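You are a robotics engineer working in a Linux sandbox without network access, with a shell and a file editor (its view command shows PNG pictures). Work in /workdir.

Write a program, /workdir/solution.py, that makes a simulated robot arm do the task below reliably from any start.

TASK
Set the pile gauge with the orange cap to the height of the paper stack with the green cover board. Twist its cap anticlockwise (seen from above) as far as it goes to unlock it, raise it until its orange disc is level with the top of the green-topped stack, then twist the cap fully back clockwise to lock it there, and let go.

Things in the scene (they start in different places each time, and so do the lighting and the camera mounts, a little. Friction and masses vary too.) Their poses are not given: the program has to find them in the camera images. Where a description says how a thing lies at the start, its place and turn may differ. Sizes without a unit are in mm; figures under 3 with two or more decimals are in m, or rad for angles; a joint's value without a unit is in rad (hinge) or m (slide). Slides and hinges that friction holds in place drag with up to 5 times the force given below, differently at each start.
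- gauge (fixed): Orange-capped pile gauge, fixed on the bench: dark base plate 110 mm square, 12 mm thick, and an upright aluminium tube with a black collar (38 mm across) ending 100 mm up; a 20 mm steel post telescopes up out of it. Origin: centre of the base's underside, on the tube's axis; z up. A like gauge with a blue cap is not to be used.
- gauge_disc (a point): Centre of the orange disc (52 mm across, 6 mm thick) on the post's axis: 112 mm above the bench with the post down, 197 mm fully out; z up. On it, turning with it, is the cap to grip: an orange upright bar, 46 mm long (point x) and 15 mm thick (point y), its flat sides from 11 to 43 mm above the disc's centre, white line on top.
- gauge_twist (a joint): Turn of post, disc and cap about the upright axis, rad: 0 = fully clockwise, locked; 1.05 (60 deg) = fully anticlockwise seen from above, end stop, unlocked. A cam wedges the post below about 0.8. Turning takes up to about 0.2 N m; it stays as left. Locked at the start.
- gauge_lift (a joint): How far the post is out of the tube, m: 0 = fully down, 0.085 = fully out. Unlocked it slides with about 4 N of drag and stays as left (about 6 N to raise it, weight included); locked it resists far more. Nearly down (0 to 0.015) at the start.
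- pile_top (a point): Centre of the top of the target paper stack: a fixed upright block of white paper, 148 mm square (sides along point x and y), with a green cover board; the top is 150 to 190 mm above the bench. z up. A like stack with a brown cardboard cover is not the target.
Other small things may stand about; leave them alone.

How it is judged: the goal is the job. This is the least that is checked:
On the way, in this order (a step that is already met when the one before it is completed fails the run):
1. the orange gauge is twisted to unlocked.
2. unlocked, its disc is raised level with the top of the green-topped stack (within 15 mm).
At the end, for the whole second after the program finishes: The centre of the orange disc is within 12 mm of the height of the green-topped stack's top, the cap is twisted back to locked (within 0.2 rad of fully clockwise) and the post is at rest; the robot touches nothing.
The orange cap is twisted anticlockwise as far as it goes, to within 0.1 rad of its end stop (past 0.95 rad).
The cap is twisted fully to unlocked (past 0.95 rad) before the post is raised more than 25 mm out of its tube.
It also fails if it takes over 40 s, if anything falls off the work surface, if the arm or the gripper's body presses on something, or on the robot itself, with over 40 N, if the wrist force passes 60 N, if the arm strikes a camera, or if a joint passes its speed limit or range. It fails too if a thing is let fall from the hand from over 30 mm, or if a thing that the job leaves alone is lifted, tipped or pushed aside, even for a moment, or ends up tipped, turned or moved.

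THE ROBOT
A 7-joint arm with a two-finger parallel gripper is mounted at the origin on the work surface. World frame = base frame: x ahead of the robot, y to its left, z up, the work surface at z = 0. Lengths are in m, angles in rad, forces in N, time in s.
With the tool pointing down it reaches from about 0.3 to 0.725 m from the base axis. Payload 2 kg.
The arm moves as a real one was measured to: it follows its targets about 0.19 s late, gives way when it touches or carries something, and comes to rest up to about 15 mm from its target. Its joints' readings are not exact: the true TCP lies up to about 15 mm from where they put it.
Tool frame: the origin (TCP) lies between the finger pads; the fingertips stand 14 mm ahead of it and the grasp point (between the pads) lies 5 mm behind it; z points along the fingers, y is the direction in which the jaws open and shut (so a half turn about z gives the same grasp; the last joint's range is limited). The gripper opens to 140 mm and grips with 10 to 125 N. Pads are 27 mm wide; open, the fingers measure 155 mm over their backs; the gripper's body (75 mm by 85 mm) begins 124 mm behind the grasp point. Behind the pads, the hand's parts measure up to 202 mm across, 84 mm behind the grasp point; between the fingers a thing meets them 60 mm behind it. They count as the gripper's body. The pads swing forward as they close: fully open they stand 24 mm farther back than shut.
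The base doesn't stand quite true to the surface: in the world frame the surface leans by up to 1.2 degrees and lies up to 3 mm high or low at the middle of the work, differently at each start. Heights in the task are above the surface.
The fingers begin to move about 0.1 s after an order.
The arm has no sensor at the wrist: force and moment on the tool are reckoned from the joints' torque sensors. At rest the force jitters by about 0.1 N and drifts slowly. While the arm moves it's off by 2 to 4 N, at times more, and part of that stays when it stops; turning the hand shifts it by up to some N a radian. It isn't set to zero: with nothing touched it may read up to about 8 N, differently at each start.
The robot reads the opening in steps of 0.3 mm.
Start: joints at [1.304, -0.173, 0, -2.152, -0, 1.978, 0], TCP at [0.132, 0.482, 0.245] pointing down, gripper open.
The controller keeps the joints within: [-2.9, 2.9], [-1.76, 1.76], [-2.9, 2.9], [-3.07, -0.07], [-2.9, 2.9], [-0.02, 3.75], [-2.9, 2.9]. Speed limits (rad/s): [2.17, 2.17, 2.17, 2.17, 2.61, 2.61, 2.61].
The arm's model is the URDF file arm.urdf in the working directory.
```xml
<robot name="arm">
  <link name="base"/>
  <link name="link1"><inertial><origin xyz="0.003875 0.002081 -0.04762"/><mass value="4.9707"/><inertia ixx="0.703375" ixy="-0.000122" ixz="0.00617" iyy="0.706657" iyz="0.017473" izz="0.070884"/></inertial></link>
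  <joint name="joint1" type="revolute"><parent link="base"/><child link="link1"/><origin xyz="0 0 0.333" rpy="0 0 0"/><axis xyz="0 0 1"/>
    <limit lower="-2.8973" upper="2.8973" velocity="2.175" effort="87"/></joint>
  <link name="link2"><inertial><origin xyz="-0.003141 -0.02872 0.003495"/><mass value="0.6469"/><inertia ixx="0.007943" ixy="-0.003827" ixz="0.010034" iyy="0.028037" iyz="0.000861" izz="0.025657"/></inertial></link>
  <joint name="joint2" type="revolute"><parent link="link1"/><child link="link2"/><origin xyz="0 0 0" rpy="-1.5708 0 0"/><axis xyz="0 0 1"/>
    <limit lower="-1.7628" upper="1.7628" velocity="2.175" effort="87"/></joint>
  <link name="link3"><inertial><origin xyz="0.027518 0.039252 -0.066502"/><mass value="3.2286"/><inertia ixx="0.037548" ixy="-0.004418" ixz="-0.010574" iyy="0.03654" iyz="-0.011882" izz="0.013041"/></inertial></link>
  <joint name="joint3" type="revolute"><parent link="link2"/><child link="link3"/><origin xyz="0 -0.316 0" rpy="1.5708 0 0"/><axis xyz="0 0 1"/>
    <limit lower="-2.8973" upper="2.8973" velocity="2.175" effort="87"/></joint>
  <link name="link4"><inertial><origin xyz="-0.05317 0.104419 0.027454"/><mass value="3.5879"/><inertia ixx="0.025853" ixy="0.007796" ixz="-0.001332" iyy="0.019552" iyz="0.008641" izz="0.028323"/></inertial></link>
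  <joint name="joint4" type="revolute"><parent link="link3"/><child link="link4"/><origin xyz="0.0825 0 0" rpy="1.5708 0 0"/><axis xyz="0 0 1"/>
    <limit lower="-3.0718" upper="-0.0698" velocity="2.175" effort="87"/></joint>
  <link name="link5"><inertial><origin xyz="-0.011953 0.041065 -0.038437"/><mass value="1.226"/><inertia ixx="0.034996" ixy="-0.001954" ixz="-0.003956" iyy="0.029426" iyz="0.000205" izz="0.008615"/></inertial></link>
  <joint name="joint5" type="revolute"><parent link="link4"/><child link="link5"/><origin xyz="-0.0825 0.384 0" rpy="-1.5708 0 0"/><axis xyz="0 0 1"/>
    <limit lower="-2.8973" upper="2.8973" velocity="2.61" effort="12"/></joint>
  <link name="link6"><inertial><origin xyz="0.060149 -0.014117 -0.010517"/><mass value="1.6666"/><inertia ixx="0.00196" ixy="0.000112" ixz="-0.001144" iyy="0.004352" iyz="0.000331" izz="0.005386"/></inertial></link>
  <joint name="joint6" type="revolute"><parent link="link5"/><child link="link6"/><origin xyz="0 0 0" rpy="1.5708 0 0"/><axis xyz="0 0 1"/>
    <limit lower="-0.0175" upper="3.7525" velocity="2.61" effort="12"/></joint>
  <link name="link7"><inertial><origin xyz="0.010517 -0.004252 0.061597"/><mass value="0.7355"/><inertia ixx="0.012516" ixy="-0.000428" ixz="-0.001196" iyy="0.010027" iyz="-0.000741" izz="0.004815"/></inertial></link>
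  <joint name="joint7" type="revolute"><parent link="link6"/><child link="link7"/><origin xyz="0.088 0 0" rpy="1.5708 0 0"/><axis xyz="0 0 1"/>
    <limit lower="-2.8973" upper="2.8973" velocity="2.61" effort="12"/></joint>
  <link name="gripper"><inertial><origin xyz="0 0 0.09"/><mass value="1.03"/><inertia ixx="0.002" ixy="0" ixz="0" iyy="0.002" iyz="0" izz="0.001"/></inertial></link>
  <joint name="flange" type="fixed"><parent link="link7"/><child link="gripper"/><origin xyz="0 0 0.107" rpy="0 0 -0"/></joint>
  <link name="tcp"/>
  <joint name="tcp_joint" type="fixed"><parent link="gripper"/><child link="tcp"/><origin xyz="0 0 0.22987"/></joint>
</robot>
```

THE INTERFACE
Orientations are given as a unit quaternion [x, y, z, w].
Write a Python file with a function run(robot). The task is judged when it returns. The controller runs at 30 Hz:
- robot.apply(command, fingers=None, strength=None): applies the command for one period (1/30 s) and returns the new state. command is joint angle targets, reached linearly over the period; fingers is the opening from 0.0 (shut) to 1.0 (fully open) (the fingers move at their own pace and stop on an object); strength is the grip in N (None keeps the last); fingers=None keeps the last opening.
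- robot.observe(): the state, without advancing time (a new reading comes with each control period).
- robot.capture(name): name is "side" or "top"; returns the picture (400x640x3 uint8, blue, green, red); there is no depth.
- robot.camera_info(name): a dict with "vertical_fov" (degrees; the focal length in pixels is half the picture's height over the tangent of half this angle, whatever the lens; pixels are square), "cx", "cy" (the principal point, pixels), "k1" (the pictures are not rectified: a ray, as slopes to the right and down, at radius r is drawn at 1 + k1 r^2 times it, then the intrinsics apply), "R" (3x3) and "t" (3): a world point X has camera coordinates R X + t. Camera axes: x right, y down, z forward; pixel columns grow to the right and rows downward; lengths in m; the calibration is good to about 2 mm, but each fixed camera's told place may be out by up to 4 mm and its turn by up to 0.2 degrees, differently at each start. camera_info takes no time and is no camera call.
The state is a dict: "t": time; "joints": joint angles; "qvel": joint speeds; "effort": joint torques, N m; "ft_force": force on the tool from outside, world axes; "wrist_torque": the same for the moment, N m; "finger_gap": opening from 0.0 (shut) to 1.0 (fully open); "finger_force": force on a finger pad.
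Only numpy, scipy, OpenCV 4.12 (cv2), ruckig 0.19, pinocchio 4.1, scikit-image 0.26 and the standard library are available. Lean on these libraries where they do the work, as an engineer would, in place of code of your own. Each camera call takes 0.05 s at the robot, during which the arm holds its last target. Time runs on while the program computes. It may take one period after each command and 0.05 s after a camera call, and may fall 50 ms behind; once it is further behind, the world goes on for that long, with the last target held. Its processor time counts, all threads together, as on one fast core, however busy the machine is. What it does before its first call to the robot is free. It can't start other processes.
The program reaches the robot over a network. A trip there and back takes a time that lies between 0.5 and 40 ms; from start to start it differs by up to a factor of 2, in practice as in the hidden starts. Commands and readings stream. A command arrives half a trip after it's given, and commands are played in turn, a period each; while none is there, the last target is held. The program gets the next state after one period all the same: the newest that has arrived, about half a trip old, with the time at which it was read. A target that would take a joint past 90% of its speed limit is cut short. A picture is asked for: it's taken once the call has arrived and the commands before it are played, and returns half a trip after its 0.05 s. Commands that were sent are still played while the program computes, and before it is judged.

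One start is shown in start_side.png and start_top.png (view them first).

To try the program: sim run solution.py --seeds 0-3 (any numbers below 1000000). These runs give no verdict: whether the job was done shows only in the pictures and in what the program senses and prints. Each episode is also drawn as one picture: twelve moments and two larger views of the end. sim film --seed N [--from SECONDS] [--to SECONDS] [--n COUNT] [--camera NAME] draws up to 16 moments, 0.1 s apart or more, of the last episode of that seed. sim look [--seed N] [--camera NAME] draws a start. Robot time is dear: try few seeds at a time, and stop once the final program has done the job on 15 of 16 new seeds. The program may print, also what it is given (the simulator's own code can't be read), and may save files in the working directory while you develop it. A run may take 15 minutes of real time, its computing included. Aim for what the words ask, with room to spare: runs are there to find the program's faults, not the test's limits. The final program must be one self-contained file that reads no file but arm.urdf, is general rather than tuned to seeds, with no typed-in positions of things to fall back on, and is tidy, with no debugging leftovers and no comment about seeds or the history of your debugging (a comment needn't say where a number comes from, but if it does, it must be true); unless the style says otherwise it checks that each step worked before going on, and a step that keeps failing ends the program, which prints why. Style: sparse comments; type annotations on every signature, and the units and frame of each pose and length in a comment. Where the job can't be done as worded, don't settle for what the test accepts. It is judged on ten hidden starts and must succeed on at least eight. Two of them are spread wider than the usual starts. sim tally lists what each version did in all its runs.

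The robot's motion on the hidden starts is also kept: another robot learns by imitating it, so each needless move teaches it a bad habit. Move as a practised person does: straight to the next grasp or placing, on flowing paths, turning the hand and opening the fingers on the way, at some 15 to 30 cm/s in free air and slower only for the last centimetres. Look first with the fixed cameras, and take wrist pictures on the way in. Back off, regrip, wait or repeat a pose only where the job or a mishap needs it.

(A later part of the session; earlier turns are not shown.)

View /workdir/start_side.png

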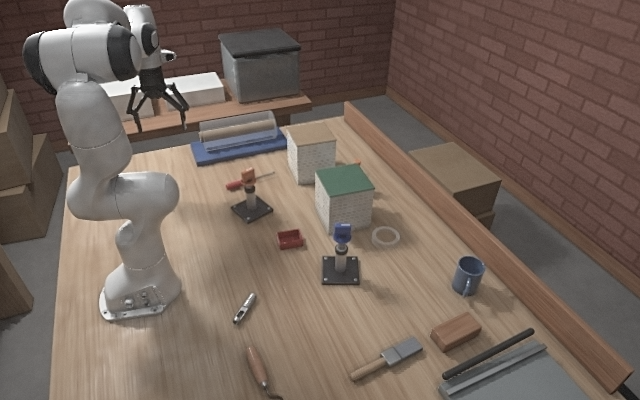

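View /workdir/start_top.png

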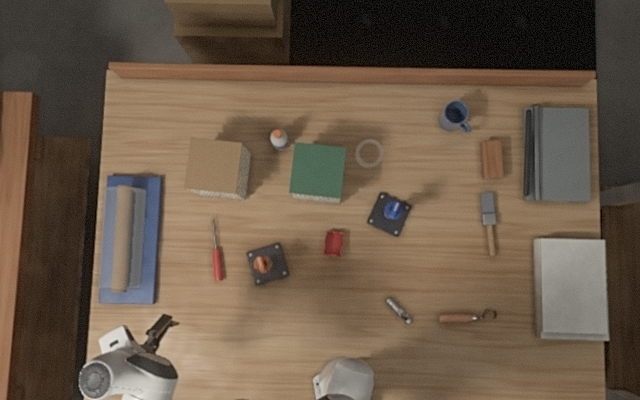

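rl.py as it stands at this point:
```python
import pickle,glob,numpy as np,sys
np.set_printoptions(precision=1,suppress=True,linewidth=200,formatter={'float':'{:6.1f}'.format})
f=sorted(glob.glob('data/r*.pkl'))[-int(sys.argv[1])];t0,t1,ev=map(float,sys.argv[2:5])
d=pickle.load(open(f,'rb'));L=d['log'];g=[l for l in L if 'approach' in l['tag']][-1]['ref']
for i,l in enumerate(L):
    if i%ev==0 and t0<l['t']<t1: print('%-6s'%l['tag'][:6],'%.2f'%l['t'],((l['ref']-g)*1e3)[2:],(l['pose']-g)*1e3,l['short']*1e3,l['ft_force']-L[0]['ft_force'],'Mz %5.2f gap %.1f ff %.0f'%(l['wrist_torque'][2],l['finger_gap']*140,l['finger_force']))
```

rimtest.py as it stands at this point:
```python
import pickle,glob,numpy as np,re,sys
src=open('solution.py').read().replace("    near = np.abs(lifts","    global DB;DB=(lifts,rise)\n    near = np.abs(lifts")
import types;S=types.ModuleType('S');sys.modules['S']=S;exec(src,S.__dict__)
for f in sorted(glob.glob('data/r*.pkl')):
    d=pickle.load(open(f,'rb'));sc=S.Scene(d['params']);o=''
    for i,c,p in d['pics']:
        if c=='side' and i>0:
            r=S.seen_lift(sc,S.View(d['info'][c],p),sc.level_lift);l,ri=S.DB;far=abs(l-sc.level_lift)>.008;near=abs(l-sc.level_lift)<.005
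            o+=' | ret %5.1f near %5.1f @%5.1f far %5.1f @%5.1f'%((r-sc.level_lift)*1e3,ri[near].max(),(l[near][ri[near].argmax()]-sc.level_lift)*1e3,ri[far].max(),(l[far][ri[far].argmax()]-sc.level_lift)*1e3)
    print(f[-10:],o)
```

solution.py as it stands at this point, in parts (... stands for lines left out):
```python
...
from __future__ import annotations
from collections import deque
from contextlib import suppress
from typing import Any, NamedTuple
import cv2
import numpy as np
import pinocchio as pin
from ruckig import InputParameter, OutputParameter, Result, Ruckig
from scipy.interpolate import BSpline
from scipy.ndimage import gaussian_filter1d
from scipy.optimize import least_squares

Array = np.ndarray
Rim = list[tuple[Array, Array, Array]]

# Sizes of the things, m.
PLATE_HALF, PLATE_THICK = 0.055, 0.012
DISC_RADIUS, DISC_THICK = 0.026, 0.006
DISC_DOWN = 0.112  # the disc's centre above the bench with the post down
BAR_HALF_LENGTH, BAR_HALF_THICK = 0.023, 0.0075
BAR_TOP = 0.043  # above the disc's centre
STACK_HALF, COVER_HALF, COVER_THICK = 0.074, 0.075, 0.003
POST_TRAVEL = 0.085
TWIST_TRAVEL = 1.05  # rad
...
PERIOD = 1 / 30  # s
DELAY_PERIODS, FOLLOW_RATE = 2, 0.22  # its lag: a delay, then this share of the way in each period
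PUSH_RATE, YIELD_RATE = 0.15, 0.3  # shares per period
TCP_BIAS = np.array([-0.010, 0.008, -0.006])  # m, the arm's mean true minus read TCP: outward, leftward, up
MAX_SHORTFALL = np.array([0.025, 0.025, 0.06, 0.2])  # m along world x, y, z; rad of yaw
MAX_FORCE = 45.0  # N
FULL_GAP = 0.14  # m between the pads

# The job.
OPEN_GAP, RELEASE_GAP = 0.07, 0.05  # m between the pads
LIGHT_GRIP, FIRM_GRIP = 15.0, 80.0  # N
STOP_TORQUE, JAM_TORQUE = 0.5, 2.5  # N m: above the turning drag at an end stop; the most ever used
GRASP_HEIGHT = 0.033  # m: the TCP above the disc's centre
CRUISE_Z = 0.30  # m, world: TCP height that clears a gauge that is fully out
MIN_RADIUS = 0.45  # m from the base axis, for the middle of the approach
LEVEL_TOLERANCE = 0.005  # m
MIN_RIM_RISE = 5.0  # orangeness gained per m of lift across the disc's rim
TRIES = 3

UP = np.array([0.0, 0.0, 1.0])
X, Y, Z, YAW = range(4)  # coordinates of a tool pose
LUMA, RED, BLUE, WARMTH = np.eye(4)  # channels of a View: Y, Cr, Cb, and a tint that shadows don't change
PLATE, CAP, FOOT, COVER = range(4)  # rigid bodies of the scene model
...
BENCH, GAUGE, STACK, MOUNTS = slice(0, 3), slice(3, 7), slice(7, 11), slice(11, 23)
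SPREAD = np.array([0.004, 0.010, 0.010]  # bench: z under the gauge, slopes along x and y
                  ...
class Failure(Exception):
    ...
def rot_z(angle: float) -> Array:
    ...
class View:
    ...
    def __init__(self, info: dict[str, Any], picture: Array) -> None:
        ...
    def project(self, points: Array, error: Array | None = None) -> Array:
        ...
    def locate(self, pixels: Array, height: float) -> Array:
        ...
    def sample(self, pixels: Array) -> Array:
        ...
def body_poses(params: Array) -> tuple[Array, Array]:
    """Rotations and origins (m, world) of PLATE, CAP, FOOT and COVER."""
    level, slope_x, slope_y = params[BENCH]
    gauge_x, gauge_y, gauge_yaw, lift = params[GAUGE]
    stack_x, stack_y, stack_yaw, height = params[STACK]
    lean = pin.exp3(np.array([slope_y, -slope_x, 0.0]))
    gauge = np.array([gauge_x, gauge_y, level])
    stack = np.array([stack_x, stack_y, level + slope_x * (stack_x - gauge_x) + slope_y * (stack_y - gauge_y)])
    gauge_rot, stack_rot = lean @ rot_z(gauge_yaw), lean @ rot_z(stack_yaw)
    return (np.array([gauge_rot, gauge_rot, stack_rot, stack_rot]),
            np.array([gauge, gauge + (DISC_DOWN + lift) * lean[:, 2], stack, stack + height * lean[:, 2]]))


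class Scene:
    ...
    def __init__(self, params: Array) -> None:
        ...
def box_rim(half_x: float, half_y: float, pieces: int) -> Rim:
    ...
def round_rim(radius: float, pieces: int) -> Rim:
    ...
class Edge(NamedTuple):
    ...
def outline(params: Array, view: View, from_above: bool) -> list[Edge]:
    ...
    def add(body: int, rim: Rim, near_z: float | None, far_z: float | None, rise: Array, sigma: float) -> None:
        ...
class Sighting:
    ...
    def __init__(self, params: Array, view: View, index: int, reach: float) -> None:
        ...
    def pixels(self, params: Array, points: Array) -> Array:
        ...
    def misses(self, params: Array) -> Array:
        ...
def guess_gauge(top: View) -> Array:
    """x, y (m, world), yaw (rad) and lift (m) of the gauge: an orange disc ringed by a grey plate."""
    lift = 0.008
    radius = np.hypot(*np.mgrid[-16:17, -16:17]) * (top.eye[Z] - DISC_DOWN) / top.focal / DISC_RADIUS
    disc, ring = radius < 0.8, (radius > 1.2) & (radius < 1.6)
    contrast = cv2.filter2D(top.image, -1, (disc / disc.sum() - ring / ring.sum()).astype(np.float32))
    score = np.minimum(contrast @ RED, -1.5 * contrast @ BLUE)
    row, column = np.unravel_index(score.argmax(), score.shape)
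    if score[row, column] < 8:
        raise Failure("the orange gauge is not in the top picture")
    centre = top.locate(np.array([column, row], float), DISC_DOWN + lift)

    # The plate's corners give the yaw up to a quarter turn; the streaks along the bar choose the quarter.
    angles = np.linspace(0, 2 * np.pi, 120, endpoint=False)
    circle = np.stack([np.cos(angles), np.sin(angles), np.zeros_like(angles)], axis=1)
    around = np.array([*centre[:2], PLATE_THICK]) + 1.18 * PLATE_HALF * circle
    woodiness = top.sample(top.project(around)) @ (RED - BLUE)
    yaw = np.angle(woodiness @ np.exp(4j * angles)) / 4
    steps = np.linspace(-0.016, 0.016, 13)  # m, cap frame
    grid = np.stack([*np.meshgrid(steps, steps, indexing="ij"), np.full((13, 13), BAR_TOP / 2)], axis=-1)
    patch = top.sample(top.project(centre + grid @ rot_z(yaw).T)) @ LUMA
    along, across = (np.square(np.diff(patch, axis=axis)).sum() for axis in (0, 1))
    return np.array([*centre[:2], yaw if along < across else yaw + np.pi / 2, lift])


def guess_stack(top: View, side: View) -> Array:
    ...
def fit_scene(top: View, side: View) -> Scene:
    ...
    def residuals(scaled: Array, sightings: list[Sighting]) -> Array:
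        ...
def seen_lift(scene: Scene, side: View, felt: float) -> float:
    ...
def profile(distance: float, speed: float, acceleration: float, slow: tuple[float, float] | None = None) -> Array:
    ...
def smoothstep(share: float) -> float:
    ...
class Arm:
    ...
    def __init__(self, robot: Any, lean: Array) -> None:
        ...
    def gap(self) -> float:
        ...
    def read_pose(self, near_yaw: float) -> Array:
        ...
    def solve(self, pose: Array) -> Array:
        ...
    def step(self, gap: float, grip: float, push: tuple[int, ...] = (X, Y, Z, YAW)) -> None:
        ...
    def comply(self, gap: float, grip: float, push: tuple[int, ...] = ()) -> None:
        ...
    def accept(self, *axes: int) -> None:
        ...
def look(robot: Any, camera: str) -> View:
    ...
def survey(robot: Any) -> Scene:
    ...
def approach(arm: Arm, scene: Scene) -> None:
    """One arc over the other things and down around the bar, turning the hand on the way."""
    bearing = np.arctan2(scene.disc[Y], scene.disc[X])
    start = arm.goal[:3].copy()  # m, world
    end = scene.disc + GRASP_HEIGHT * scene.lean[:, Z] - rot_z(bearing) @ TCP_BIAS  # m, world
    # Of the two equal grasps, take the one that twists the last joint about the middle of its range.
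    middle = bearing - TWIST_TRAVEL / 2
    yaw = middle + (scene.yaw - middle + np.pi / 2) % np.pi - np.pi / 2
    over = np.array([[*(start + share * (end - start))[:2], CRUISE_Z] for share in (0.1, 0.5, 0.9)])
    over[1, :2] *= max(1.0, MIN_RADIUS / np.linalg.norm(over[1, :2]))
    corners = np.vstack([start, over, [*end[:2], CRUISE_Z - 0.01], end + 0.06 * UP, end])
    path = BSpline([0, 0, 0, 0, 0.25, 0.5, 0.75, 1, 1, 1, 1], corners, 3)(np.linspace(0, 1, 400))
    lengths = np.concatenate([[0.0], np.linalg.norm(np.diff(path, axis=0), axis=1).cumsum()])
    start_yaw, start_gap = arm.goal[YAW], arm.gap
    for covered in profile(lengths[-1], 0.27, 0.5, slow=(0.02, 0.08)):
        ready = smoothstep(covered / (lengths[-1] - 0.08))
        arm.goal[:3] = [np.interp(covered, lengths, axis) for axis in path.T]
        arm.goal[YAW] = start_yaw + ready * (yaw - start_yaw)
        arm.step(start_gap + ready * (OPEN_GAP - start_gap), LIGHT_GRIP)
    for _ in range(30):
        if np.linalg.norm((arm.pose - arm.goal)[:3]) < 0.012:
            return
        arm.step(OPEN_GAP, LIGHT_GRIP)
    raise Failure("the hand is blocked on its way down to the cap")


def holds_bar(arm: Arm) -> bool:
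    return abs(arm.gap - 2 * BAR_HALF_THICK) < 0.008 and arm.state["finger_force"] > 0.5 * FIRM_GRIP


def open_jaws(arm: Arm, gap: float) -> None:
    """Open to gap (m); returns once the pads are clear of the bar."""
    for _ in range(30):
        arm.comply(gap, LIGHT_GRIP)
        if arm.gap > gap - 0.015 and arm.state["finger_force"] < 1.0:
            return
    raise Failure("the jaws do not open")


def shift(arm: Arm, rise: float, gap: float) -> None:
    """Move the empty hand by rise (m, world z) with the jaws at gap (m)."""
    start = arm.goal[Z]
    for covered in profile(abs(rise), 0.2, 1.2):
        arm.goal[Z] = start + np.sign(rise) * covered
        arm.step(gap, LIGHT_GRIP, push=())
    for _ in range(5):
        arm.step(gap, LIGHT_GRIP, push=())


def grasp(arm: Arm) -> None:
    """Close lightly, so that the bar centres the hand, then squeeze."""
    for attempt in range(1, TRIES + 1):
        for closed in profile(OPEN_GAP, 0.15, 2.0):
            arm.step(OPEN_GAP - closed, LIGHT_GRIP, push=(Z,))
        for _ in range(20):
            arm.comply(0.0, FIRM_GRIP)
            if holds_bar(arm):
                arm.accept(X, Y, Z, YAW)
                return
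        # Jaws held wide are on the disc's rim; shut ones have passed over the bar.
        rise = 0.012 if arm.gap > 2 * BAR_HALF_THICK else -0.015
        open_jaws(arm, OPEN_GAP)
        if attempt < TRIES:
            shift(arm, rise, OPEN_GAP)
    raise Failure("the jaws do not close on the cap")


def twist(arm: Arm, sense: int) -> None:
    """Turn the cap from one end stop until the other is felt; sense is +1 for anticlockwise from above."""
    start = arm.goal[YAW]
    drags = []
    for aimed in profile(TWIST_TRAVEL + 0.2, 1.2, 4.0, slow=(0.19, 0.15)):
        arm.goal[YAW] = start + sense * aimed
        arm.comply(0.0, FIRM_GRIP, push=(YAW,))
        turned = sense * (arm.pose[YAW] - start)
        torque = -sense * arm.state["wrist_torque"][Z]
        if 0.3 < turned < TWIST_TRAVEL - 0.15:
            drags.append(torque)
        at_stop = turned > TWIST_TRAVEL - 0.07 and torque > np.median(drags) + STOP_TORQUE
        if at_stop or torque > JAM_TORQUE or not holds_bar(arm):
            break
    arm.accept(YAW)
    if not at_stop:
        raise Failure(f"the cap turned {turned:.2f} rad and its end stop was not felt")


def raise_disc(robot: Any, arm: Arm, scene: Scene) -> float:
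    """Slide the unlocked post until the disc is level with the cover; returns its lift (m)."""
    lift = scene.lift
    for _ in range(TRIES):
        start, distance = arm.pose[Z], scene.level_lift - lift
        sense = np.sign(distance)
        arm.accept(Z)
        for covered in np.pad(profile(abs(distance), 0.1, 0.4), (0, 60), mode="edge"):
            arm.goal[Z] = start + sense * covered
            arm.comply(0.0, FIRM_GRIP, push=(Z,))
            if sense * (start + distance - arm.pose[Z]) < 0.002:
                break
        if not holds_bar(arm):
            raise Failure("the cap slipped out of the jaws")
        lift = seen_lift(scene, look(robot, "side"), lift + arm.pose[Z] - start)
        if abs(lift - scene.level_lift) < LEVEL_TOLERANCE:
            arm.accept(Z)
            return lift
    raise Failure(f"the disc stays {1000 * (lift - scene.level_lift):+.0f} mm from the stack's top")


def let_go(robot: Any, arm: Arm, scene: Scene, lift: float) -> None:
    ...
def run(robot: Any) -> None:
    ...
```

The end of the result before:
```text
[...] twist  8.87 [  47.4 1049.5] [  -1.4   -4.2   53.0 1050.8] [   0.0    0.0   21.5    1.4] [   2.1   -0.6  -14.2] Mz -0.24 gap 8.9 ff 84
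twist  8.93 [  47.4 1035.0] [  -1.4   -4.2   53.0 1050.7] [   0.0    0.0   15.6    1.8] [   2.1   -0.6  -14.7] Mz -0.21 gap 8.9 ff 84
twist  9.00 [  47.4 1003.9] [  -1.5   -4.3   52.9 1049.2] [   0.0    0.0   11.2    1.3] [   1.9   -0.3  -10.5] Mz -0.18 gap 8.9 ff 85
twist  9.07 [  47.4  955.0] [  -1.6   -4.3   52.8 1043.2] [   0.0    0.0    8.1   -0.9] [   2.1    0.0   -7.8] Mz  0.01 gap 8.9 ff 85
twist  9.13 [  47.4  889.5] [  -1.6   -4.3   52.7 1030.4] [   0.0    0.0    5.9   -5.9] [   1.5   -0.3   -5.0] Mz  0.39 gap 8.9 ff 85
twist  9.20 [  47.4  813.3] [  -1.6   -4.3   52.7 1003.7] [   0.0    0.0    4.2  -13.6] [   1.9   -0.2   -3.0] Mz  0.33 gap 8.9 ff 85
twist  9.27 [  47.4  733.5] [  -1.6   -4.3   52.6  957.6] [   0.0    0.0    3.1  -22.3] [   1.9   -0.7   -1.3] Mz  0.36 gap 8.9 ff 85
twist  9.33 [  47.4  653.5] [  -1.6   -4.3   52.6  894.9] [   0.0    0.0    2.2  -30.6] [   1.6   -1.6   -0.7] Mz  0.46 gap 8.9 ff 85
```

```bash
cd /workdir; python rl.py 3 0 3.8 8; python - <<'E'
s=open('solution.py').read()
a=s.index("def holds_bar");b=s.index("def open_jaws")
s=s[:a]+'''def holds_bar(arm: Arm, grip: float) -> bool:
    """Whether the pads press with about grip (N) on something as thick as the bar; they sink in when firm."""
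    sunk = 2 * BAR_HALF_THICK - arm.gap  # m
    return -0.002 < sunk < 0.009 and arm.state["finger_force"] > 0.6 * grip


def close_jaws(arm: Arm, grip: float) -> bool:
    """Press with grip (N); returns whether the bar is held."""
    for _ in range(12):
        arm.comply(0.0, grip)
        if holds_bar(arm, grip):
            return True
    return False


'''+s[b:]
s=s.replace("""        for closed in profile(OPEN_GAP, 0.15, 2.0):
            arm.step(OPEN_GAP - closed, LIGHT_GRIP, push=(Z,))
        for _ in range(20):
            arm.comply(0.0, FIRM_GRIP)
            if holds_bar(arm):
                arm.accept(X, Y, Z, YAW)
                return
        # Jaws held wide are on the disc's rim; shut ones have passed over the bar.
""","""        for closed in profile(OPEN_GAP - BAR_HALF_THICK, 0.15, 2.0):
            arm.step(OPEN_GAP - closed, LIGHT_GRIP, push=(Z,))
        if close_jaws(arm, LIGHT_GRIP) and close_jaws(arm, FIRM_GRIP):
            arm.accept(X, Y, Z, YAW)
            return
        # Jaws held wide are on the disc or the post; shut ones have passed over the bar.
""").replace("rise = 0.012 if","rise = 0.015 if")
s=s.replace("not holds_bar(arm)","not holds_bar(arm, FIRM_GRIP)")
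s=s.replace("""    start = arm.goal[YAW]
    drags = []
""","""    start, start_torque, drags = arm.goal[YAW], arm.state["wrist_torque"][Z], []
""").replace('torque = -sense * arm.state["wrist_torque"][Z]','torque = sense * (start_torque - arm.state["wrist_torque"][Z])').replace("TWIST_TRAVEL - 0.07","TWIST_TRAVEL - 0.05").replace("= 0.5, 2.5  #","= 0.5, 3.0  #")
s=s.replace("""        for covered in np.pad(profile(abs(distance), 0.1, 0.4), (0, 60), mode="edge"):
""","""        stroke = profile(abs(distance), 0.1, 0.5, slow=(0.012, 0.04) if abs(distance) > 0.02 else None)
        for covered in np.pad(stroke, (0, 60), mode="edge"):
""").replace("arm.pose[Z]) < 0.002:","arm.pose[Z]) < 0.0015:")
open('solution.py','w').write(s)
E
(cat solution.py; echo "GRASP_HEIGHT=0.010"; cat tap.py) > f1.py; sim run f1.py --seeds 20 | grep -v drawn; python st.py 1
```

```text
approa 0.30 [ 115.5 1266.7] [-294.5  677.9  115.5 1266.7] [  -0.0    0.0    0.0    0.0] [   0.0    0.0    0.0] Mz  0.03 gap 139.9 ff 0
approa 0.57 [ 122.4 1265.9] [-294.5  677.9  115.5 1266.7] [   0.2   -0.5    0.4   -0.0] [  -0.1    0.0   -0.1] Mz  0.01 gap 139.9 ff 0
approa 0.83 [ 142.0 1248.3] [-288.3  668.6  120.8 1253.6] [   3.1   -6.7    5.4    3.0] [  -0.3    2.6   -2.5] Mz  0.23 gap 139.6 ff 0
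approa 1.10 [ 158.4 1182.9] [-251.1  625.9  149.6 1220.6] [   3.7  -15.2    6.5    8.8] [  -2.6    3.7    0.4] Mz  0.14 gap 136.9 ff 0
approa 1.37 [ 166.2 1077.1] [-202.0  561.2  168.4 1145.5] [  -1.8  -15.6    0.6   11.7] [  -0.4    1.5    1.9] Mz  0.17 gap 132.0 ff 0
approa 1.63 [ 169.2  941.8] [-162.7  504.6  167.9 1036.8] [  -3.8  -12.7   -1.2   11.0] [   0.7    2.7    1.9] Mz  0.38 gap 125.1 ff 0
approa 1.90 [ 169.8  786.9] [-120.3  449.3  167.3  896.8] [  -3.6  -11.7    0.3    8.3] [  -0.7    2.4    0.2] Mz  0.19 gap 116.8 ff 0
approa 2.17 [ 169.8  622.7] [ -80.4  387.9  168.8  737.2] [  -5.3  -10.9    1.2    7.2] [   3.0    2.7    0.8] Mz  0.56 gap 107.9 ff 0
approa 2.43 [ 169.7  459.1] [ -52.5  321.3  169.3  572.4] [  -7.7   -9.8    1.5    6.9] [   3.3    2.8    2.1] Mz  0.63 gap 99.0 ff 0
approa 2.70 [ 169.4  306.2] [ -36.7  251.0  169.6  411.4] [  -9.1   -8.3    1.6    7.1] [   4.8    2.4   -0.4] Mz  0.78 gap 90.1 ff 0
approa 2.97 [ 168.6  174.1] [ -33.1  179.4  169.6  263.6] [  -7.5   -6.3    1.4    8.1] [   7.6    0.5    1.0] Mz  1.08 gap 82.5 ff 0
approa 3.23 [ 165.4   72.8] [ -36.7  110.8  167.8  139.9] [   0.5   -5.9    1.3   10.1] [   6.3    0.0    1.4] Mz  1.05 gap 75.9 ff 0
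approa 3.50 [ 127.6   12.5] [ -22.7   42.7  162.8   50.2] [   8.1   -7.2   -1.0   12.8] [   5.7   -1.5    3.6] Mz  1.01 gap 71.6 ff 0
approa 3.77 [  61.5    0.0] [   2.3   -0.0  112.4    4.2] [   7.0   -2.1   -8.7   17.2] [   8.5   -4.2    4.6] Mz  1.24 gap 70.0 ff 0
seed 20: ran (15.5 s, 0.15 s of it while the program computed)
  peaks (forces smoothed over 0.04 s; joint_speed as a share of its limit): {'wrist_N': 8.84, 'joint_speed': 0.48}
  printed:
    Gauge locked at 161 mm.
    data/r1799216110929788881.pkl
1 run
88881 r 0.46 err [ -9.3   7.5  -7.7] along   6.8 shove [  5.8   1.1  28.7] turns 1.028 -1.063 Mz 1.5 zmiss 1.6 ztw -0.3 F 11 ap 4.3 gr 0.7 cl 0.4 op 0.2 sh 0.6 gr 0.7 cl 0.4 op 0.3 sh 0.6 gr 0.7 cl 0.1 tw 1.4 ra 1.1 tw 1.5 op 0.2 sh 0.8
[ -9.3   7.5  -7.7] [  0.0   0.0   0.0]
```

```bash
cd /workdir; python rl.py 1 6.4 14 3 | cut -c1-170
```

```text
grasp  6.50 [  15.0    0.0] [   2.5   -2.8    8.1    2.4] [  -0.0   -0.0    3.1    0.0] [   6.1   -2.5    0.7] Mz  1.04 gap 70.0 ff 0
grasp  6.60 [  15.0    0.0] [   2.6   -2.9    8.6    2.4] [  -0.0   -0.0    4.7    0.0] [   6.1   -3.0    0.4] Mz  1.05 gap 66.0 ff 0
grasp  6.70 [  15.0    0.0] [   2.7   -2.9    9.6    2.4] [  -0.0   -0.0    6.0    0.0] [   6.4   -2.8    0.1] Mz  1.08 gap 53.5 ff 0
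grasp  6.80 [  15.0    0.0] [   2.8   -3.0   11.1    2.4] [  -0.0   -0.0    6.9    0.0] [   6.7   -2.3    0.2] Mz  1.09 gap 38.3 ff 0
grasp  6.90 [  15.0    0.0] [   2.5   -0.3   12.3    2.1] [  -0.0   -0.0    7.3    0.0] [   8.4    5.0   -0.1] Mz  1.08 gap 23.4 ff 4
grasp  7.00 [  15.0    0.0] [   2.6    0.4   12.6    5.6] [  -0.0   -0.0    7.8    0.0] [   7.9   -3.0   -2.6] Mz  1.03 gap 22.1 ff 16
close_ 7.10 [  15.0    0.0] [   2.6    0.4   12.6    5.6] [  -0.0   -0.0    5.8    0.0] [   8.0   -3.2   -2.8] Mz  1.04 gap 22.1 ff 16
close_ 7.20 [  15.0    0.0] [   2.6    0.4   12.6    5.6] [  -0.0   -0.0    3.6    0.0] [   7.9   -3.2   -2.9] Mz  1.03 gap 22.1 ff 16
close_ 7.30 [  15.0    0.0] [   2.6    0.4   12.6    5.6] [  -0.0   -0.0    2.2    0.0] [   7.9   -3.3   -3.0] Mz  1.03 gap 22.1 ff 16
close_ 7.40 [  15.0    0.0] [   2.6    0.4   12.6    5.6] [  -0.0   -0.0    1.3    0.0] [   7.8   -3.4   -3.0] Mz  1.03 gap 22.1 ff 16
open_j 7.50 [  15.0    0.0] [   2.6    0.4   12.6    5.6] [  -0.0   -0.0    0.8    0.0] [   7.6   -3.4   -2.6] Mz  1.02 gap 22.1 ff 16
open_j 7.60 [  15.0    0.0] [   2.6    0.4   12.6    5.6] [  -0.0   -0.0    0.5    0.0] [   7.2   -3.6   -0.0] Mz  1.13 gap 34.0 ff 0
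open_j 7.70 [  15.0    0.0] [   2.6    0.4   12.6    5.6] [  -0.0   -0.0    0.3    0.0] [   6.2   -3.4   -0.3] Mz  1.12 gap 59.1 ff 0
shift  7.80 [  16.2    0.0] [   2.6    0.4   12.6    5.6] [  -0.0   -0.0    0.2    0.0] [   6.6   -3.4    0.3] Mz  1.11 gap 70.0 ff 0
shift  7.90 [  22.3    0.0] [   2.6    0.4   12.6    5.6] [  -0.0   -0.0    0.1    0.0] [   6.6   -3.3   -0.0] Mz  1.12 gap 70.0 ff 0
shift  8.00 [  28.6    0.0] [   3.1    0.2   13.0    5.6] [  -0.0   -0.0    0.1    0.0] [   6.3   -2.8   -0.4] Mz  1.10 gap 70.0 ff 0
shift  8.10 [  30.0    0.0] [   4.2   -0.3   15.3    5.6] [  -0.0   -0.0    0.0    0.0] [   6.3   -1.9   -0.6] Mz  1.05 gap 70.0 ff 0
shift  8.20 [  30.0    0.0] [   5.3   -0.8   19.2    5.6] [  -0.0   -0.0    0.0    0.0] [   7.0   -1.4   -0.3] Mz  1.09 gap 70.0 ff 0
shift  8.30 [  30.0    0.0] [   6.1   -1.1   22.2    5.6] [  -0.0   -0.0    0.0    0.0] [   5.4   -1.6   -0.3] Mz  0.94 gap 70.0 ff 0
grasp  8.40 [  30.0    0.0] [   6.2   -1.2   23.3    5.6] [  -0.0   -0.0    2.4    0.0] [   5.7   -2.2   -0.8] Mz  0.99 gap 70.0 ff 0
grasp  8.50 [  30.0    0.0] [   6.0   -1.1   23.5    5.6] [  -0.0   -0.0    4.1    0.0] [   6.0   -2.3   -1.1] Mz  1.03 gap 68.3 ff 0
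grasp  8.60 [  30.0    0.0] [   5.7   -1.0   24.1    5.6] [  -0.0   -0.0    5.6    0.0] [   6.1   -2.1   -1.3] Mz  1.03 gap 58.1 ff 0
grasp  8.70 [  30.0    0.0] [   5.8   -1.0   25.5    5.6] [  -0.0   -0.0    6.6    0.0] [   6.0   -2.4   -1.3] Mz  1.03 gap 43.6 ff 0
grasp  8.80 [  30.0    0.0] [   5.9   -1.0   27.1    5.6] [  -0.0   -0.0    7.2    0.0] [   6.2   -2.4   -1.2] Mz  1.06 gap 28.4 ff 0
grasp  8.90 [  30.0    0.0] [   5.7    1.0   28.1    5.4] [  -0.0   -0.0    7.5    0.0] [   6.5    0.7    1.1] Mz  0.90 gap 14.5 ff 14
close_ 9.00 [  30.0    0.0] [   5.9    1.3   28.3    8.0] [  -0.0   -0.0    6.5    0.0] [   6.3   -4.3   -4.8] Mz  1.02 gap 14.5 ff 15
twist  9.10 [  28.6    9.2] [   5.8    1.3   28.7    8.0] [  -1.2   -0.3    5.0   -8.0] [   7.5   -4.2   -4.4] Mz  0.99 gap 10.9 ff 79
twist  9.20 [  28.6   26.6] [   5.8    1.3   28.7    8.0] [  -0.7   -0.2    3.1   -7.8] [   7.4   -4.2   -4.9] Mz  0.97 gap 10.9 ff 79
twist  9.30 [  28.6   79.9] [   5.8    1.3   28.6    8.1] [  -0.4   -0.1    1.9   -5.0] [   7.1   -4.1   -3.6] Mz  0.97 gap 10.9 ff 79
twist  9.40 [  28.6  172.0] [   5.8    1.4   28.6   20.3] [  -0.3   -0.1    1.2    4.8] [   6.8   -4.3   -1.8] Mz  0.98 gap 10.9 ff 79
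twist  9.50 [  28.6  288.0] [   5.9    1.7   28.6   73.0] [  -0.2   -0.0    0.7   18.3] [   4.7   -1.5    0.8] Mz  0.92 gap 10.9 ff 79
twist  9.60 [  28.6  408.0] [   5.8    2.3   28.5  164.8] [  -0.1   -0.0    0.4   31.0] [   4.2    0.2    4.1] Mz  0.93 gap 10.9 ff 80
twist  9.70 [  28.6  528.0] [   5.7    3.0   28.5  280.5] [  -0.1   -0.0    0.3   40.3] [   3.4    0.3    5.5] Mz  0.85 gap 10.9 ff 80
twist  9.80 [  28.6  648.0] [   5.4    3.8   28.5  405.6] [  -0.0   -0.0    0.2   45.9] [   1.7    0.3    5.6] Mz  0.64 gap 10.9 ff 80
twist  9.90 [  28.6  768.0] [   5.0    4.6   28.5  532.5] [  -0.0   -0.0    0.1   48.9] [  -0.1    1.6    6.9] Mz  0.45 gap 10.9 ff 80
twist  10.00 [  28.6  885.0] [   4.5    5.3   28.4  658.1] [  -0.0   -0.0    0.1   50.3] [  -0.9    1.9    6.1] Mz  0.36 gap 10.9 ff 80
twist  10.10 [  28.6  980.0] [   4.0    5.9   28.4  780.9] [  -0.0   -0.0    0.0   50.6] [  -1.5    1.9    5.9] Mz  0.30 gap 10.9 ff 80
twist  10.20 [  28.6 1036.9] [   3.4    6.4   28.4  893.3] [  -0.0   -0.0    0.0   48.9] [  -1.8    3.8    4.2] Mz  0.38 gap 10.9 ff 80
twist  10.30 [  28.6 1062.2] [   2.9    6.8   28.4  981.3] [  -0.0   -0.0    0.0   44.5] [  -2.2    2.9    4.5] Mz  0.30 gap 10.9 ff 80
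twist  10.40 [  28.6 1077.4] [   2.6    7.0   28.4 1036.5] [  -0.0   -0.0    0.0   38.8] [  -2.4    2.6    5.0] Mz -0.16 gap 10.9 ff 80
raise_ 10.50 [  28.9 1036.5] [   2.5    7.0   28.4 1048.8] [  -0.0   -0.0    0.3   49.0] [  -2.1    2.3    4.5] Mz -0.81 gap 10.9 ff 81
raise_ 10.60 [  32.4 1036.5] [   2.5    7.0   28.4 1049.3] [  -0.0   -0.0    0.3   30.1] [  -1.9    2.2    3.8] Mz -0.81 gap 10.9 ff 81
raise_ 10.70 [  40.1 1036.5] [   2.5    7.0   28.4 1047.3] [  -0.0   -0.0    1.0   18.5] [  -1.2    2.2    1.6] Mz -0.66 gap 10.9 ff 81
raise_ 10.80 [  49.8 1036.5] [   2.4    7.0   28.5 1042.2] [  -0.0   -0.0    3.0   11.3] [   0.0    1.2   -3.2] Mz -0.50 gap 10.9 ff 80
raise_ 10.90 [  58.3 1036.5] [   2.4    7.0   28.8 1038.9] [  -0.0   -0.0    7.1    7.0] [   1.7    0.6   -7.7] Mz -0.36 gap 10.9 ff 79
raise_ 11.00 [  63.6 1036.5] [   2.4    7.1   31.8 1036.9] [  -0.0   -0.0   12.7    4.3] [   0.9    1.1   -8.7] Mz -0.29 gap 10.9 ff 79
raise_ 11.10 [  67.6 1036.5] [   2.3    7.1   39.7 1035.5] [  -0.0   -0.0   17.6    2.6] [  -2.3   -0.8   -8.8] Mz -0.55 gap 10.9 ff 79
raise_ 11.20 [  71.6 1036.5] [   2.1    7.2   50.3 1034.6] [  -0.0   -0.0   20.6    1.6] [  -1.6    0.1   -7.6] Mz -0.35 gap 10.9 ff 79
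raise_ 11.30 [  75.4 1036.5] [   1.8    7.3   61.0 1034.0] [  -0.0   -0.0   21.7    1.0] [  -1.9    1.2   -6.9] Mz -0.28 gap 10.9 ff 79
raise_ 11.40 [  77.1 1036.5] [   1.6    7.4   70.0 1033.5] [  -0.0   -0.0   21.6    0.6] [  -0.2    0.3   -6.9] Mz -0.20 gap 10.9 ff 79
raise_ 11.50 [  77.2 1036.5] [   1.5    7.5   76.1 1033.2] [  -0.0   -0.0   20.8    0.4] [   0.3    0.4   -7.8] Mz -0.17 gap 10.9 ff 79
twist  11.67 [  76.1 1032.5] [   1.4    7.5   79.1 1033.1] [  -0.0   -0.0   13.4    2.0] [   0.6    1.4   -6.9] Mz -0.08 gap 10.9 ff 79
twist  11.77 [  76.1 1004.6] [   1.4    7.5   79.1 1032.5] [  -0.0   -0.0    8.2    2.4] [   0.7    1.3   -7.3] Mz -0.02 gap 10.9 ff 79
twist  11.87 [  76.1  937.9] [   1.3    7.6   79.0 1026.2] [  -0.0   -0.0    5.1   -0.1] [   0.9    1.3   -5.2] Mz  0.31 gap 10.9 ff 79
twist  11.97 [  76.1  835.3] [   1.4    7.5   79.0 1000.1] [  -0.0   -0.0    3.1   -8.4] [   0.9    0.8   -3.9] Mz  0.38 gap 10.9 ff 79
twist  12.07 [  76.1  716.5] [   1.8    7.4   79.0  934.4] [  -0.0   -0.0    1.9  -19.3] [   0.7   -0.6   -3.2] Mz  0.34 gap 10.9 ff 79
twist  12.17 [  76.1  596.5] [   2.3    7.0   79.0  835.0] [  -0.0   -0.0    1.2  -29.2] [   1.8   -1.8   -2.2] Mz  0.40 gap 10.9 ff 79
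twist  12.27 [  76.1  476.5] [   2.9    6.5   79.0  717.6] [  -0.0   -0.0    0.7  -36.1] [   1.3   -2.8   -1.3] Mz  0.41 gap 10.9 ff 79
twist  12.37 [  76.1  356.5] [   3.5    5.9   79.0  593.7] [  -0.0   -0.0    0.4  -40.3] [   2.4   -2.9   -0.0] Mz  0.57 gap 10.9 ff 79
twist  12.47 [  76.1  236.5] [   3.9    5.2   79.0  468.7] [  -0.0   -0.0    0.3  -42.5] [   1.2   -2.0   -0.8] Mz  0.52 gap 10.9 ff 79
twist  12.57 [  76.1  124.2] [   4.3    4.4   79.0  344.7] [  -0.0   -0.0    0.2  -43.7] [   3.5   -2.2   -0.9] Mz  0.79 gap 10.9 ff 79
twist  12.67 [  76.1   41.1] [   4.5    3.7   79.0  224.3] [  -0.0   -0.0    0.1  -43.5] [   4.7   -3.2    0.5] Mz  0.91 gap 10.9 ff 79
twist  12.77 [  76.1   -3.3] [   4.7    2.9   79.0  118.2] [  -0.0   -0.0    0.1  -40.9] [   4.8   -3.7   -0.0] Mz  0.92 gap 10.9 ff 79
twist  12.87 [  76.1  -22.9] [   4.8    2.4   79.0   40.4] [  -0.0   -0.0    0.0  -35.6] [   5.7   -4.1    0.3] Mz  1.03 gap 10.9 ff 79
twist  12.97 [  76.1  -37.9] [   4.8    2.0   79.0   -5.7] [  -0.0   -0.0    0.0  -29.6] [   5.5   -3.9   -0.1] Mz  1.00 gap 10.9 ff 79
twist  13.07 [  76.1  -52.9] [   4.8    1.8   79.0  -29.9] [  -0.0   -0.0    0.0  -25.2] [   5.6   -3.0    0.5] Mz  1.28 gap 10.9 ff 79
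open_j 13.17 [  76.1  -29.9] [   4.8    1.8   79.0  -34.9] [  -0.0   -0.0    0.0  -29.6] [   5.1   -3.0    0.3] Mz  1.55 gap 10.9 ff 80
open_j 13.27 [  76.1  -29.9] [   4.6    1.9   77.6  -42.5] [  -0.0   -0.0    0.0  -18.2] [   5.3   -0.9    0.7] Mz  0.88 gap 31.0 ff 0
shift  13.37 [  76.5  -29.9] [   4.3    2.0   76.3  -43.8] [  -0.0   -0.0    0.0  -11.1] [   4.7   -0.8    0.4] Mz  0.87 gap 49.8 ff 0
shift  13.47 [  81.7  -29.9] [   4.2    2.1   75.9  -43.8] [  -0.0   -0.0    0.0   -6.8] [   5.2   -0.6    0.8] Mz  0.89 gap 50.2 ff 0
shift  13.57 [  96.1  -29.9] [   4.3    2.1   75.9  -43.8] [  -0.0   -0.0    0.0   -4.2] [   4.6   -0.5    0.7] Mz  0.86 gap 50.2 ff 0
shift  13.67 [ 114.4  -29.9] [   5.2    1.6   78.3  -43.8] [  -0.0   -0.0    0.0   -2.6] [   4.6   -0.5   -1.1] Mz  0.84 gap 50.2 ff 0
shift  13.77 [ 129.5  -29.9] [   6.1    1.2   87.4  -43.8] [  -0.0   -0.0    0.0   -1.6] [   5.9   -1.6   -2.9] Mz  0.99 gap 50.2 ff 0
shift  13.87 [ 135.6  -29.9] [   7.4    0.6  103.0  -43.9] [  -0.0   -0.0    0.0   -1.0] [   5.4   -0.7   -1.2] Mz  0.89 gap 50.2 ff 0
shift  13.97 [ 136.1  -29.9] [   8.7    0.0  119.2  -43.9] [  -0.0   -0.0    0.0   -0.6] [   5.4   -2.5    0.6] Mz  0.95 gap 50.2 ff 0
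```

```bash
cd /workdir; python - <<'E'
s=open('solution.py').read()
s=s.replace("if 0.3 < turned < TWIST_TRAVEL - 0.15:","if 0.5 < turned < TWIST_TRAVEL - 0.1:").replace("GRASP_HEIGHT = 0.033","GRASP_HEIGHT = 0.034")
s=s.replace("# Jaws held wide are on the disc or the post;","# Jaws held wide are on the disc or the bar's neck;")
s=s.replace("""            if sense * (start + distance""","""            if sense * (start + distance""")
s=s.replace("start, distance = arm.pose[Z], scene.level_lift - lift\n","start, distance = arm.pose[Z], scene.level_lift - lift  # m, world z\n")
s=s.replace("    start = arm.goal[Z]\n","    start = arm.goal[Z]  # m, world\n")
s=s.replace("for share in (0.1, 0.5, 0.9)])\n","for share in (0.1, 0.5, 0.9)])  # m, world\n")
s=s.replace("DISC_DOWN + lift)\n\n    # The plate","DISC_DOWN + lift)  # m, world\n\n    # The plate")
s=s.replace("# Sizes of the things, m.","# Sizes of the things, m, each in its own frame.")
open('solution.py','w').write(s)
E
awk 'length>120' solution.py; sed -n '/^def approach/,$p' solution.py; cat solution.py tap.py > dev.py; sim run dev.py --seeds 100-107 | grep -v -e drawn -e printed; python st.py 8; python rimtest.py | tail -8
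```

View /workdir/z.png

```text
def approach(arm: Arm, scene: Scene) -> None:
    """One arc over the other things and down around the bar, turning the hand on the way."""
    bearing = np.arctan2(scene.disc[Y], scene.disc[X])
    start = arm.goal[:3].copy()  # m, world
    end = scene.disc + GRASP_HEIGHT * scene.lean[:, Z] - rot_z(bearing) @ TCP_BIAS  # m, world
    # Of the two equal grasps, take the one that twists the last joint about the middle of its range.
    middle = bearing - TWIST_TRAVEL / 2
    yaw = middle + (scene.yaw - middle + np.pi / 2) % np.pi - np.pi / 2
    over = np.array([[*(start + share * (end - start))[:2], CRUISE_Z] for share in (0.1, 0.5, 0.9)])  # m, world
    over[1, :2] *= max(1.0, MIN_RADIUS / np.linalg.norm(over[1, :2]))
    corners = np.vstack([start, over, [*end[:2], CRUISE_Z - 0.01], end + 0.06 * UP, end])
    path = BSpline([0, 0, 0, 0, 0.25, 0.5, 0.75, 1, 1, 1, 1], corners, 3)(np.linspace(0, 1, 400))
    lengths = np.concatenate([[0.0], np.linalg.norm(np.diff(path, axis=0), axis=1).cumsum()])
    start_yaw, start_gap = arm.goal[YAW], arm.gap
    for covered in profile(lengths[-1], 0.27, 0.5, slow=(0.02, 0.08)):
        ready = smoothstep(covered / (lengths[-1] - 0.08))
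        arm.goal[:3] = [np.interp(covered, lengths, axis) for axis in path.T]
        arm.goal[YAW] = start_yaw + ready * (yaw - start_yaw)
        arm.step(start_gap + ready * (OPEN_GAP - start_gap), LIGHT_GRIP)
    for _ in range(30):
        if np.linalg.norm((arm.pose - arm.goal)[:3]) < 0.012:
            return
        arm.step(OPEN_GAP, LIGHT_GRIP)
    raise Failure("the hand is blocked on its way down to the cap")


def holds_bar(arm: Arm, grip: float) -> bool:
    """Whether the pads press with about grip (N) on something as thick as the bar; they sink in when firm."""
    sunk = 2 * BAR_HALF_THICK - arm.gap  # m
    return -0.002 < sunk < 0.009 and arm.state["finger_force"] > 0.6 * grip


def close_jaws(arm: Arm, grip: float) -> bool:
    """Press with grip (N); returns whether the bar is held."""
    for _ in range(12):
        arm.comply(0.0, grip)
        if holds_bar(arm, grip):
            return True
    return False


def open_jaws(arm: Arm, gap: float) -> None:
    """Open to gap (m); returns once the pads are clear of the bar."""
    for _ in range(30):
        arm.comply(gap, LIGHT_GRIP)
        if arm.gap > gap - 0.015 and arm.state["finger_force"] < 1.0:
            return
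    raise Failure("the jaws do not open")


def shift(arm: Arm, rise: float, gap: float) -> None:
    """Move the empty hand by rise (m, world z) with the jaws at gap (m)."""
    start = arm.goal[Z]  # m, world
    for covered in profile(abs(rise), 0.2, 1.2):
        arm.goal[Z] = start + np.sign(rise) * covered
        arm.step(gap, LIGHT_GRIP, push=())
    for _ in range(5):
        arm.step(gap, LIGHT_GRIP, push=())


def grasp(arm: Arm) -> None:
    """Close lightly, so that the bar centres the hand, then squeeze."""
    for attempt in range(1, TRIES + 1):
        for closed in profile(OPEN_GAP - BAR_HALF_THICK, 0.15, 2.0):
            arm.step(OPEN_GAP - closed, LIGHT_GRIP, push=(Z,))
        if close_jaws(arm, LIGHT_GRIP) and close_jaws(arm, FIRM_GRIP):
            arm.accept(X, Y, Z, YAW)
            return
        # Jaws held wide are on the disc or the bar's neck; shut ones have passed over the bar.
        rise = 0.015 if arm.gap > 2 * BAR_HALF_THICK else -0.015
        open_jaws(arm, OPEN_GAP)
        if attempt < TRIES:
            shift(arm, rise, OPEN_GAP)
    raise Failure("the jaws do not close on the cap")


def twist(arm: Arm, sense: int) -> None:
    """Turn the cap from one end stop until the other is felt; sense is +1 for anticlockwise from above."""
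    start, start_torque, drags = arm.goal[YAW], arm.state["wrist_torque"][Z], []
    for aimed in profile(TWIST_TRAVEL + 0.2, 1.2, 4.0, slow=(0.19, 0.15)):
        arm.goal[YAW] = start + sense * aimed
        arm.comply(0.0, FIRM_GRIP, push=(YAW,))
        turned = sense * (arm.pose[YAW] - start)
        torque = sense * (start_torque - arm.state["wrist_torque"][Z])
        if 0.5 < turned < TWIST_TRAVEL - 0.1:
            drags.append(torque)
        at_stop = turned > TWIST_TRAVEL - 0.05 and torque > np.median(drags) + STOP_TORQUE
        if at_stop or torque > JAM_TORQUE or not holds_bar(arm, FIRM_GRIP):
            break
    arm.accept(YAW)
    if not at_stop:
        raise Failure(f"the cap turned {turned:.2f} rad and its end stop was not felt")


def raise_disc(robot: Any, arm: Arm, scene: Scene) -> float:
    """Slide the unlocked post until the disc is level with the cover; returns its lift (m)."""
    lift = scene.lift
    for _ in range(TRIES):
        start, distance = arm.pose[Z], scene.level_lift - lift  # m, world z
        sense = np.sign(distance)
        arm.accept(Z)
        stroke = profile(abs(distance), 0.1, 0.5, slow=(0.012, 0.04) if abs(distance) > 0.02 else None)
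        for covered in np.pad(stroke, (0, 60), mode="edge"):
            arm.goal[Z] = start + sense * covered
            arm.comply(0.0, FIRM_GRIP, push=(Z,))
            if sense * (start + distance - arm.pose[Z]) < 0.0015:
                break
        if not holds_bar(arm, FIRM_GRIP):
            raise Failure("the cap slipped out of the jaws")
        lift = seen_lift(scene, look(robot, "side"), lift + arm.pose[Z] - start)
        if abs(lift - scene.level_lift) < LEVEL_TOLERANCE:
            arm.accept(Z)
            return lift
    raise Failure(f"the disc stays {1000 * (lift - scene.level_lift):+.0f} mm from the stack's top")


def let_go(robot: Any, arm: Arm, scene: Scene, lift: float) -> None:
    """Open, rise clear of the cap and check that the post has kept its lift (m)."""
    open_jaws(arm, RELEASE_GAP)
    shift(arm, 0.06, RELEASE_GAP)
    miss = seen_lift(scene, look(robot, "side"), lift) - scene.level_lift
    if abs(miss) > LEVEL_TOLERANCE:
        raise Failure(f"the locked disc is {1000 * miss:+.0f} mm from the stack's top")


def run(robot: Any) -> None:
    try:
        scene = survey(robot)
        arm = Arm(robot, scene.lean)
        approach(arm, scene)
        grasp(arm)
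        twist(arm, +1)
        lift = raise_disc(robot, arm, scene)
        twist(arm, -1)
        let_go(robot, arm, scene, lift)
    except Failure as failure:
        print(f"Stopped: {failure}.")
    else:
        print(f"Gauge locked at {1000 * (DISC_DOWN + scene.level_lift):.0f} mm.")
seed 100: ran (10.69 s, 0.14 s of it while the program computed)
  peaks (forces smoothed over 0.04 s; joint_speed as a share of its limit): {'wrist_N': 14.74, 'joint_speed': 0.49}
    Gauge locked at 161 mm.
    data/r1799216180973431072.pkl
seed 101: ran (11.42 s, 0.15 s of it while the program computed)
  peaks (forces smoothed over 0.04 s; joint_speed as a share of its limit): {'wrist_N': 15.27, 'joint_speed': 0.49}
    Gauge locked at 178 mm.
    data/r1799216179458296927.pkl
seed 102: ran (11.07 s, 0.11 s of it while the program computed)
  peaks (forces smoothed over 0.04 s; joint_speed as a share of its limit): {'wrist_N': 15.38, 'joint_speed': 0.49}
    Gauge locked at 164 mm.
    data/r1799216178990707557.pkl
seed 103: ran (11.57 s, 0.12 s of it while the program computed)
  peaks (forces smoothed over 0.04 s; joint_speed as a share of its limit): {'wrist_N': 9.44, 'joint_speed': 0.48}
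    Gauge locked at 181 mm.
    data/r1799216178841477235.pkl
seed 104: ran (10.92 s, 0.17 s of it while the program computed)
  peaks (forces smoothed over 0.04 s; joint_speed as a share of its limit): {'wrist_N': 12.48, 'joint_speed': 0.49}
    Gauge locked at 171 mm.
    data/r1799216207165545977.pkl
seed 105: ran (11.48 s, 0.08 s of it while the program computed)
  peaks (forces smoothed over 0.04 s; joint_speed as a share of its limit): {'wrist_N': 15.51, 'joint_speed': 0.49}
    Gauge locked at 181 mm.
    data/r1799216207754007830.pkl
seed 106: ran (11.7 s, 0.11 s of it while the program computed)
  peaks (forces smoothed over 0.04 s; joint_speed as a share of its limit): {'wrist_N': 15.15, 'joint_speed': 0.49}
    Gauge locked at 152 mm.
    data/r1799216207455831243.pkl
seed 107: ran (11.02 s, 0.25 s of it while the program computed)
  peaks (forces smoothed over 0.04 s; joint_speed as a share of its limit): {'wrist_N': 14.9, 'joint_speed': 0.49}
    Gauge locked at 156 mm.
    data/r1799216208094757810.pkl
8 run
77235 r 0.42 err [-11.4  12.2  -4.5] along   1.3 shove [  0.0  -4.1   1.5] turns 1.055 -1.071 Mz 1.0 zmiss -0.4 ztw -0.3 F 12 ap 3.8 gr 0.7 cl 0.1 tw 1.5 ra 1.2 tw 1.6 op 0.2 sh 0.8
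07557 r 0.49 err [ -7.4   8.2  -5.5] along   1.1 shove [ -1.1  -1.2   1.9] turns 1.061 -1.073 Mz 1.1 zmiss 1.7 ztw 0.1 F 17 ap 3.3 gr 0.7 cl 0.1 tw 1.5 ra 1.2 tw 1.6 op 0.2 sh 0.8
96927 r 0.42 err [ -9.0   6.1  -7.2] along  -0.4 shove [ -0.5   2.0   1.4] turns 1.038 -1.005 Mz 2.6 zmiss 0.7 ztw 0.1 F 17 ap 4.0 gr 0.7 cl 0.1 tw 1.4 ra 1.2 tw 1.3 op 0.2 sh 0.8
31072 r 0.48 err [-14.1   6.4  -3.5] along  -3.1 shove [ -2.5   4.0   1.7] turns 1.062 -1.074 Mz 0.9 zmiss 1.3 ztw 0.1 F 15 ap 2.9 gr 0.7 cl 0.1 tw 1.5 ra 1.2 tw 1.6 op 0.2 sh 0.8
45977 r 0.49 err [-12.6  11.2  -6.0] along  -4.5 shove [ -0.5  -0.8   1.8] turns 1.051 -1.071 Mz 1.2 zmiss 1.6 ztw 0.1 F 13 ap 3.2 gr 0.7 cl 0.1 tw 1.4 ra 1.2 tw 1.6 op 0.2 sh 0.8
31243 r 0.46 err [-10.4   6.0  -5.0] along  -1.6 shove [ -0.7   1.7   2.0] turns 1.050 -1.070 Mz 1.4 zmiss 0.2 ztw 0.1 F 16 ap 4.0 gr 0.7 cl 0.1 tw 1.4 ra 1.2 tw 1.6 op 0.2 sh 0.8
07830 r 0.55 err [ -5.0  12.2  -6.7] along   5.1 shove [  0.6  -4.8   2.4] turns 1.069 -1.074 Mz 2.0 zmiss 1.4 ztw 0.0 F 18 ap 3.5 gr 0.7 cl 0.1 tw 1.7 ra 1.2 tw 1.7 op 0.2 sh 0.8
57810 r 0.48 err [-11.7   6.3 -15.2] along  -3.8 shove [ -2.5   1.9   1.1] turns 1.057 -1.078 Mz 1.5 zmiss 1.2 ztw 0.1 F 18 ap 2.8 gr 0.7 cl 0.1 tw 1.6 ra 1.2 tw 1.8 op 0.2 sh 0.8
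[-10.2   8.6  -6.7] [  2.8   2.6   3.4]
477235.pkl  | ret   0.0 near   3.1 @ -4.6 far   5.6 @-10.1 | ret   0.0 near   3.8 @ -3.1 far   3.1 @-51.1
707557.pkl  | ret   0.0 near   5.8 @  1.4 far   2.8 @ -8.1 | ret   0.0 near   6.8 @  1.9 far   3.0 @ 17.4
296927.pkl  | ret   0.0 near   4.6 @  0.2 far   5.2 @ -8.3 | ret   0.0 near   5.7 @ -4.8 far   5.3 @ -8.3
431072.pkl  | ret   0.0 near   7.4 @  2.4 far   4.0 @ 10.4 | ret   0.0 near   8.4 @  0.9 far   4.2 @ 19.4
545977.pkl  | ret   0.0 near   5.6 @ -3.7 far   3.6 @ -8.2 | ret   0.0 near   5.8 @ -2.2 far   4.7 @  8.3
831243.pkl  | ret   0.0 near   8.3 @ -0.4 far   2.5 @-18.4 | ret   0.0 near   7.8 @  2.1 far   2.2 @-16.4
007830.pkl  | ret   0.0 near   7.0 @  0.0 far   5.3 @ -8.5 | ret   0.0 near   6.1 @ -3.0 far   7.5 @ 10.0
757810.pkl  | ret   0.0 near   6.5 @ -1.9 far   4.4 @  8.1 | ret   0.0 near   7.9 @  0.6 far   5.4 @ 15.1
```

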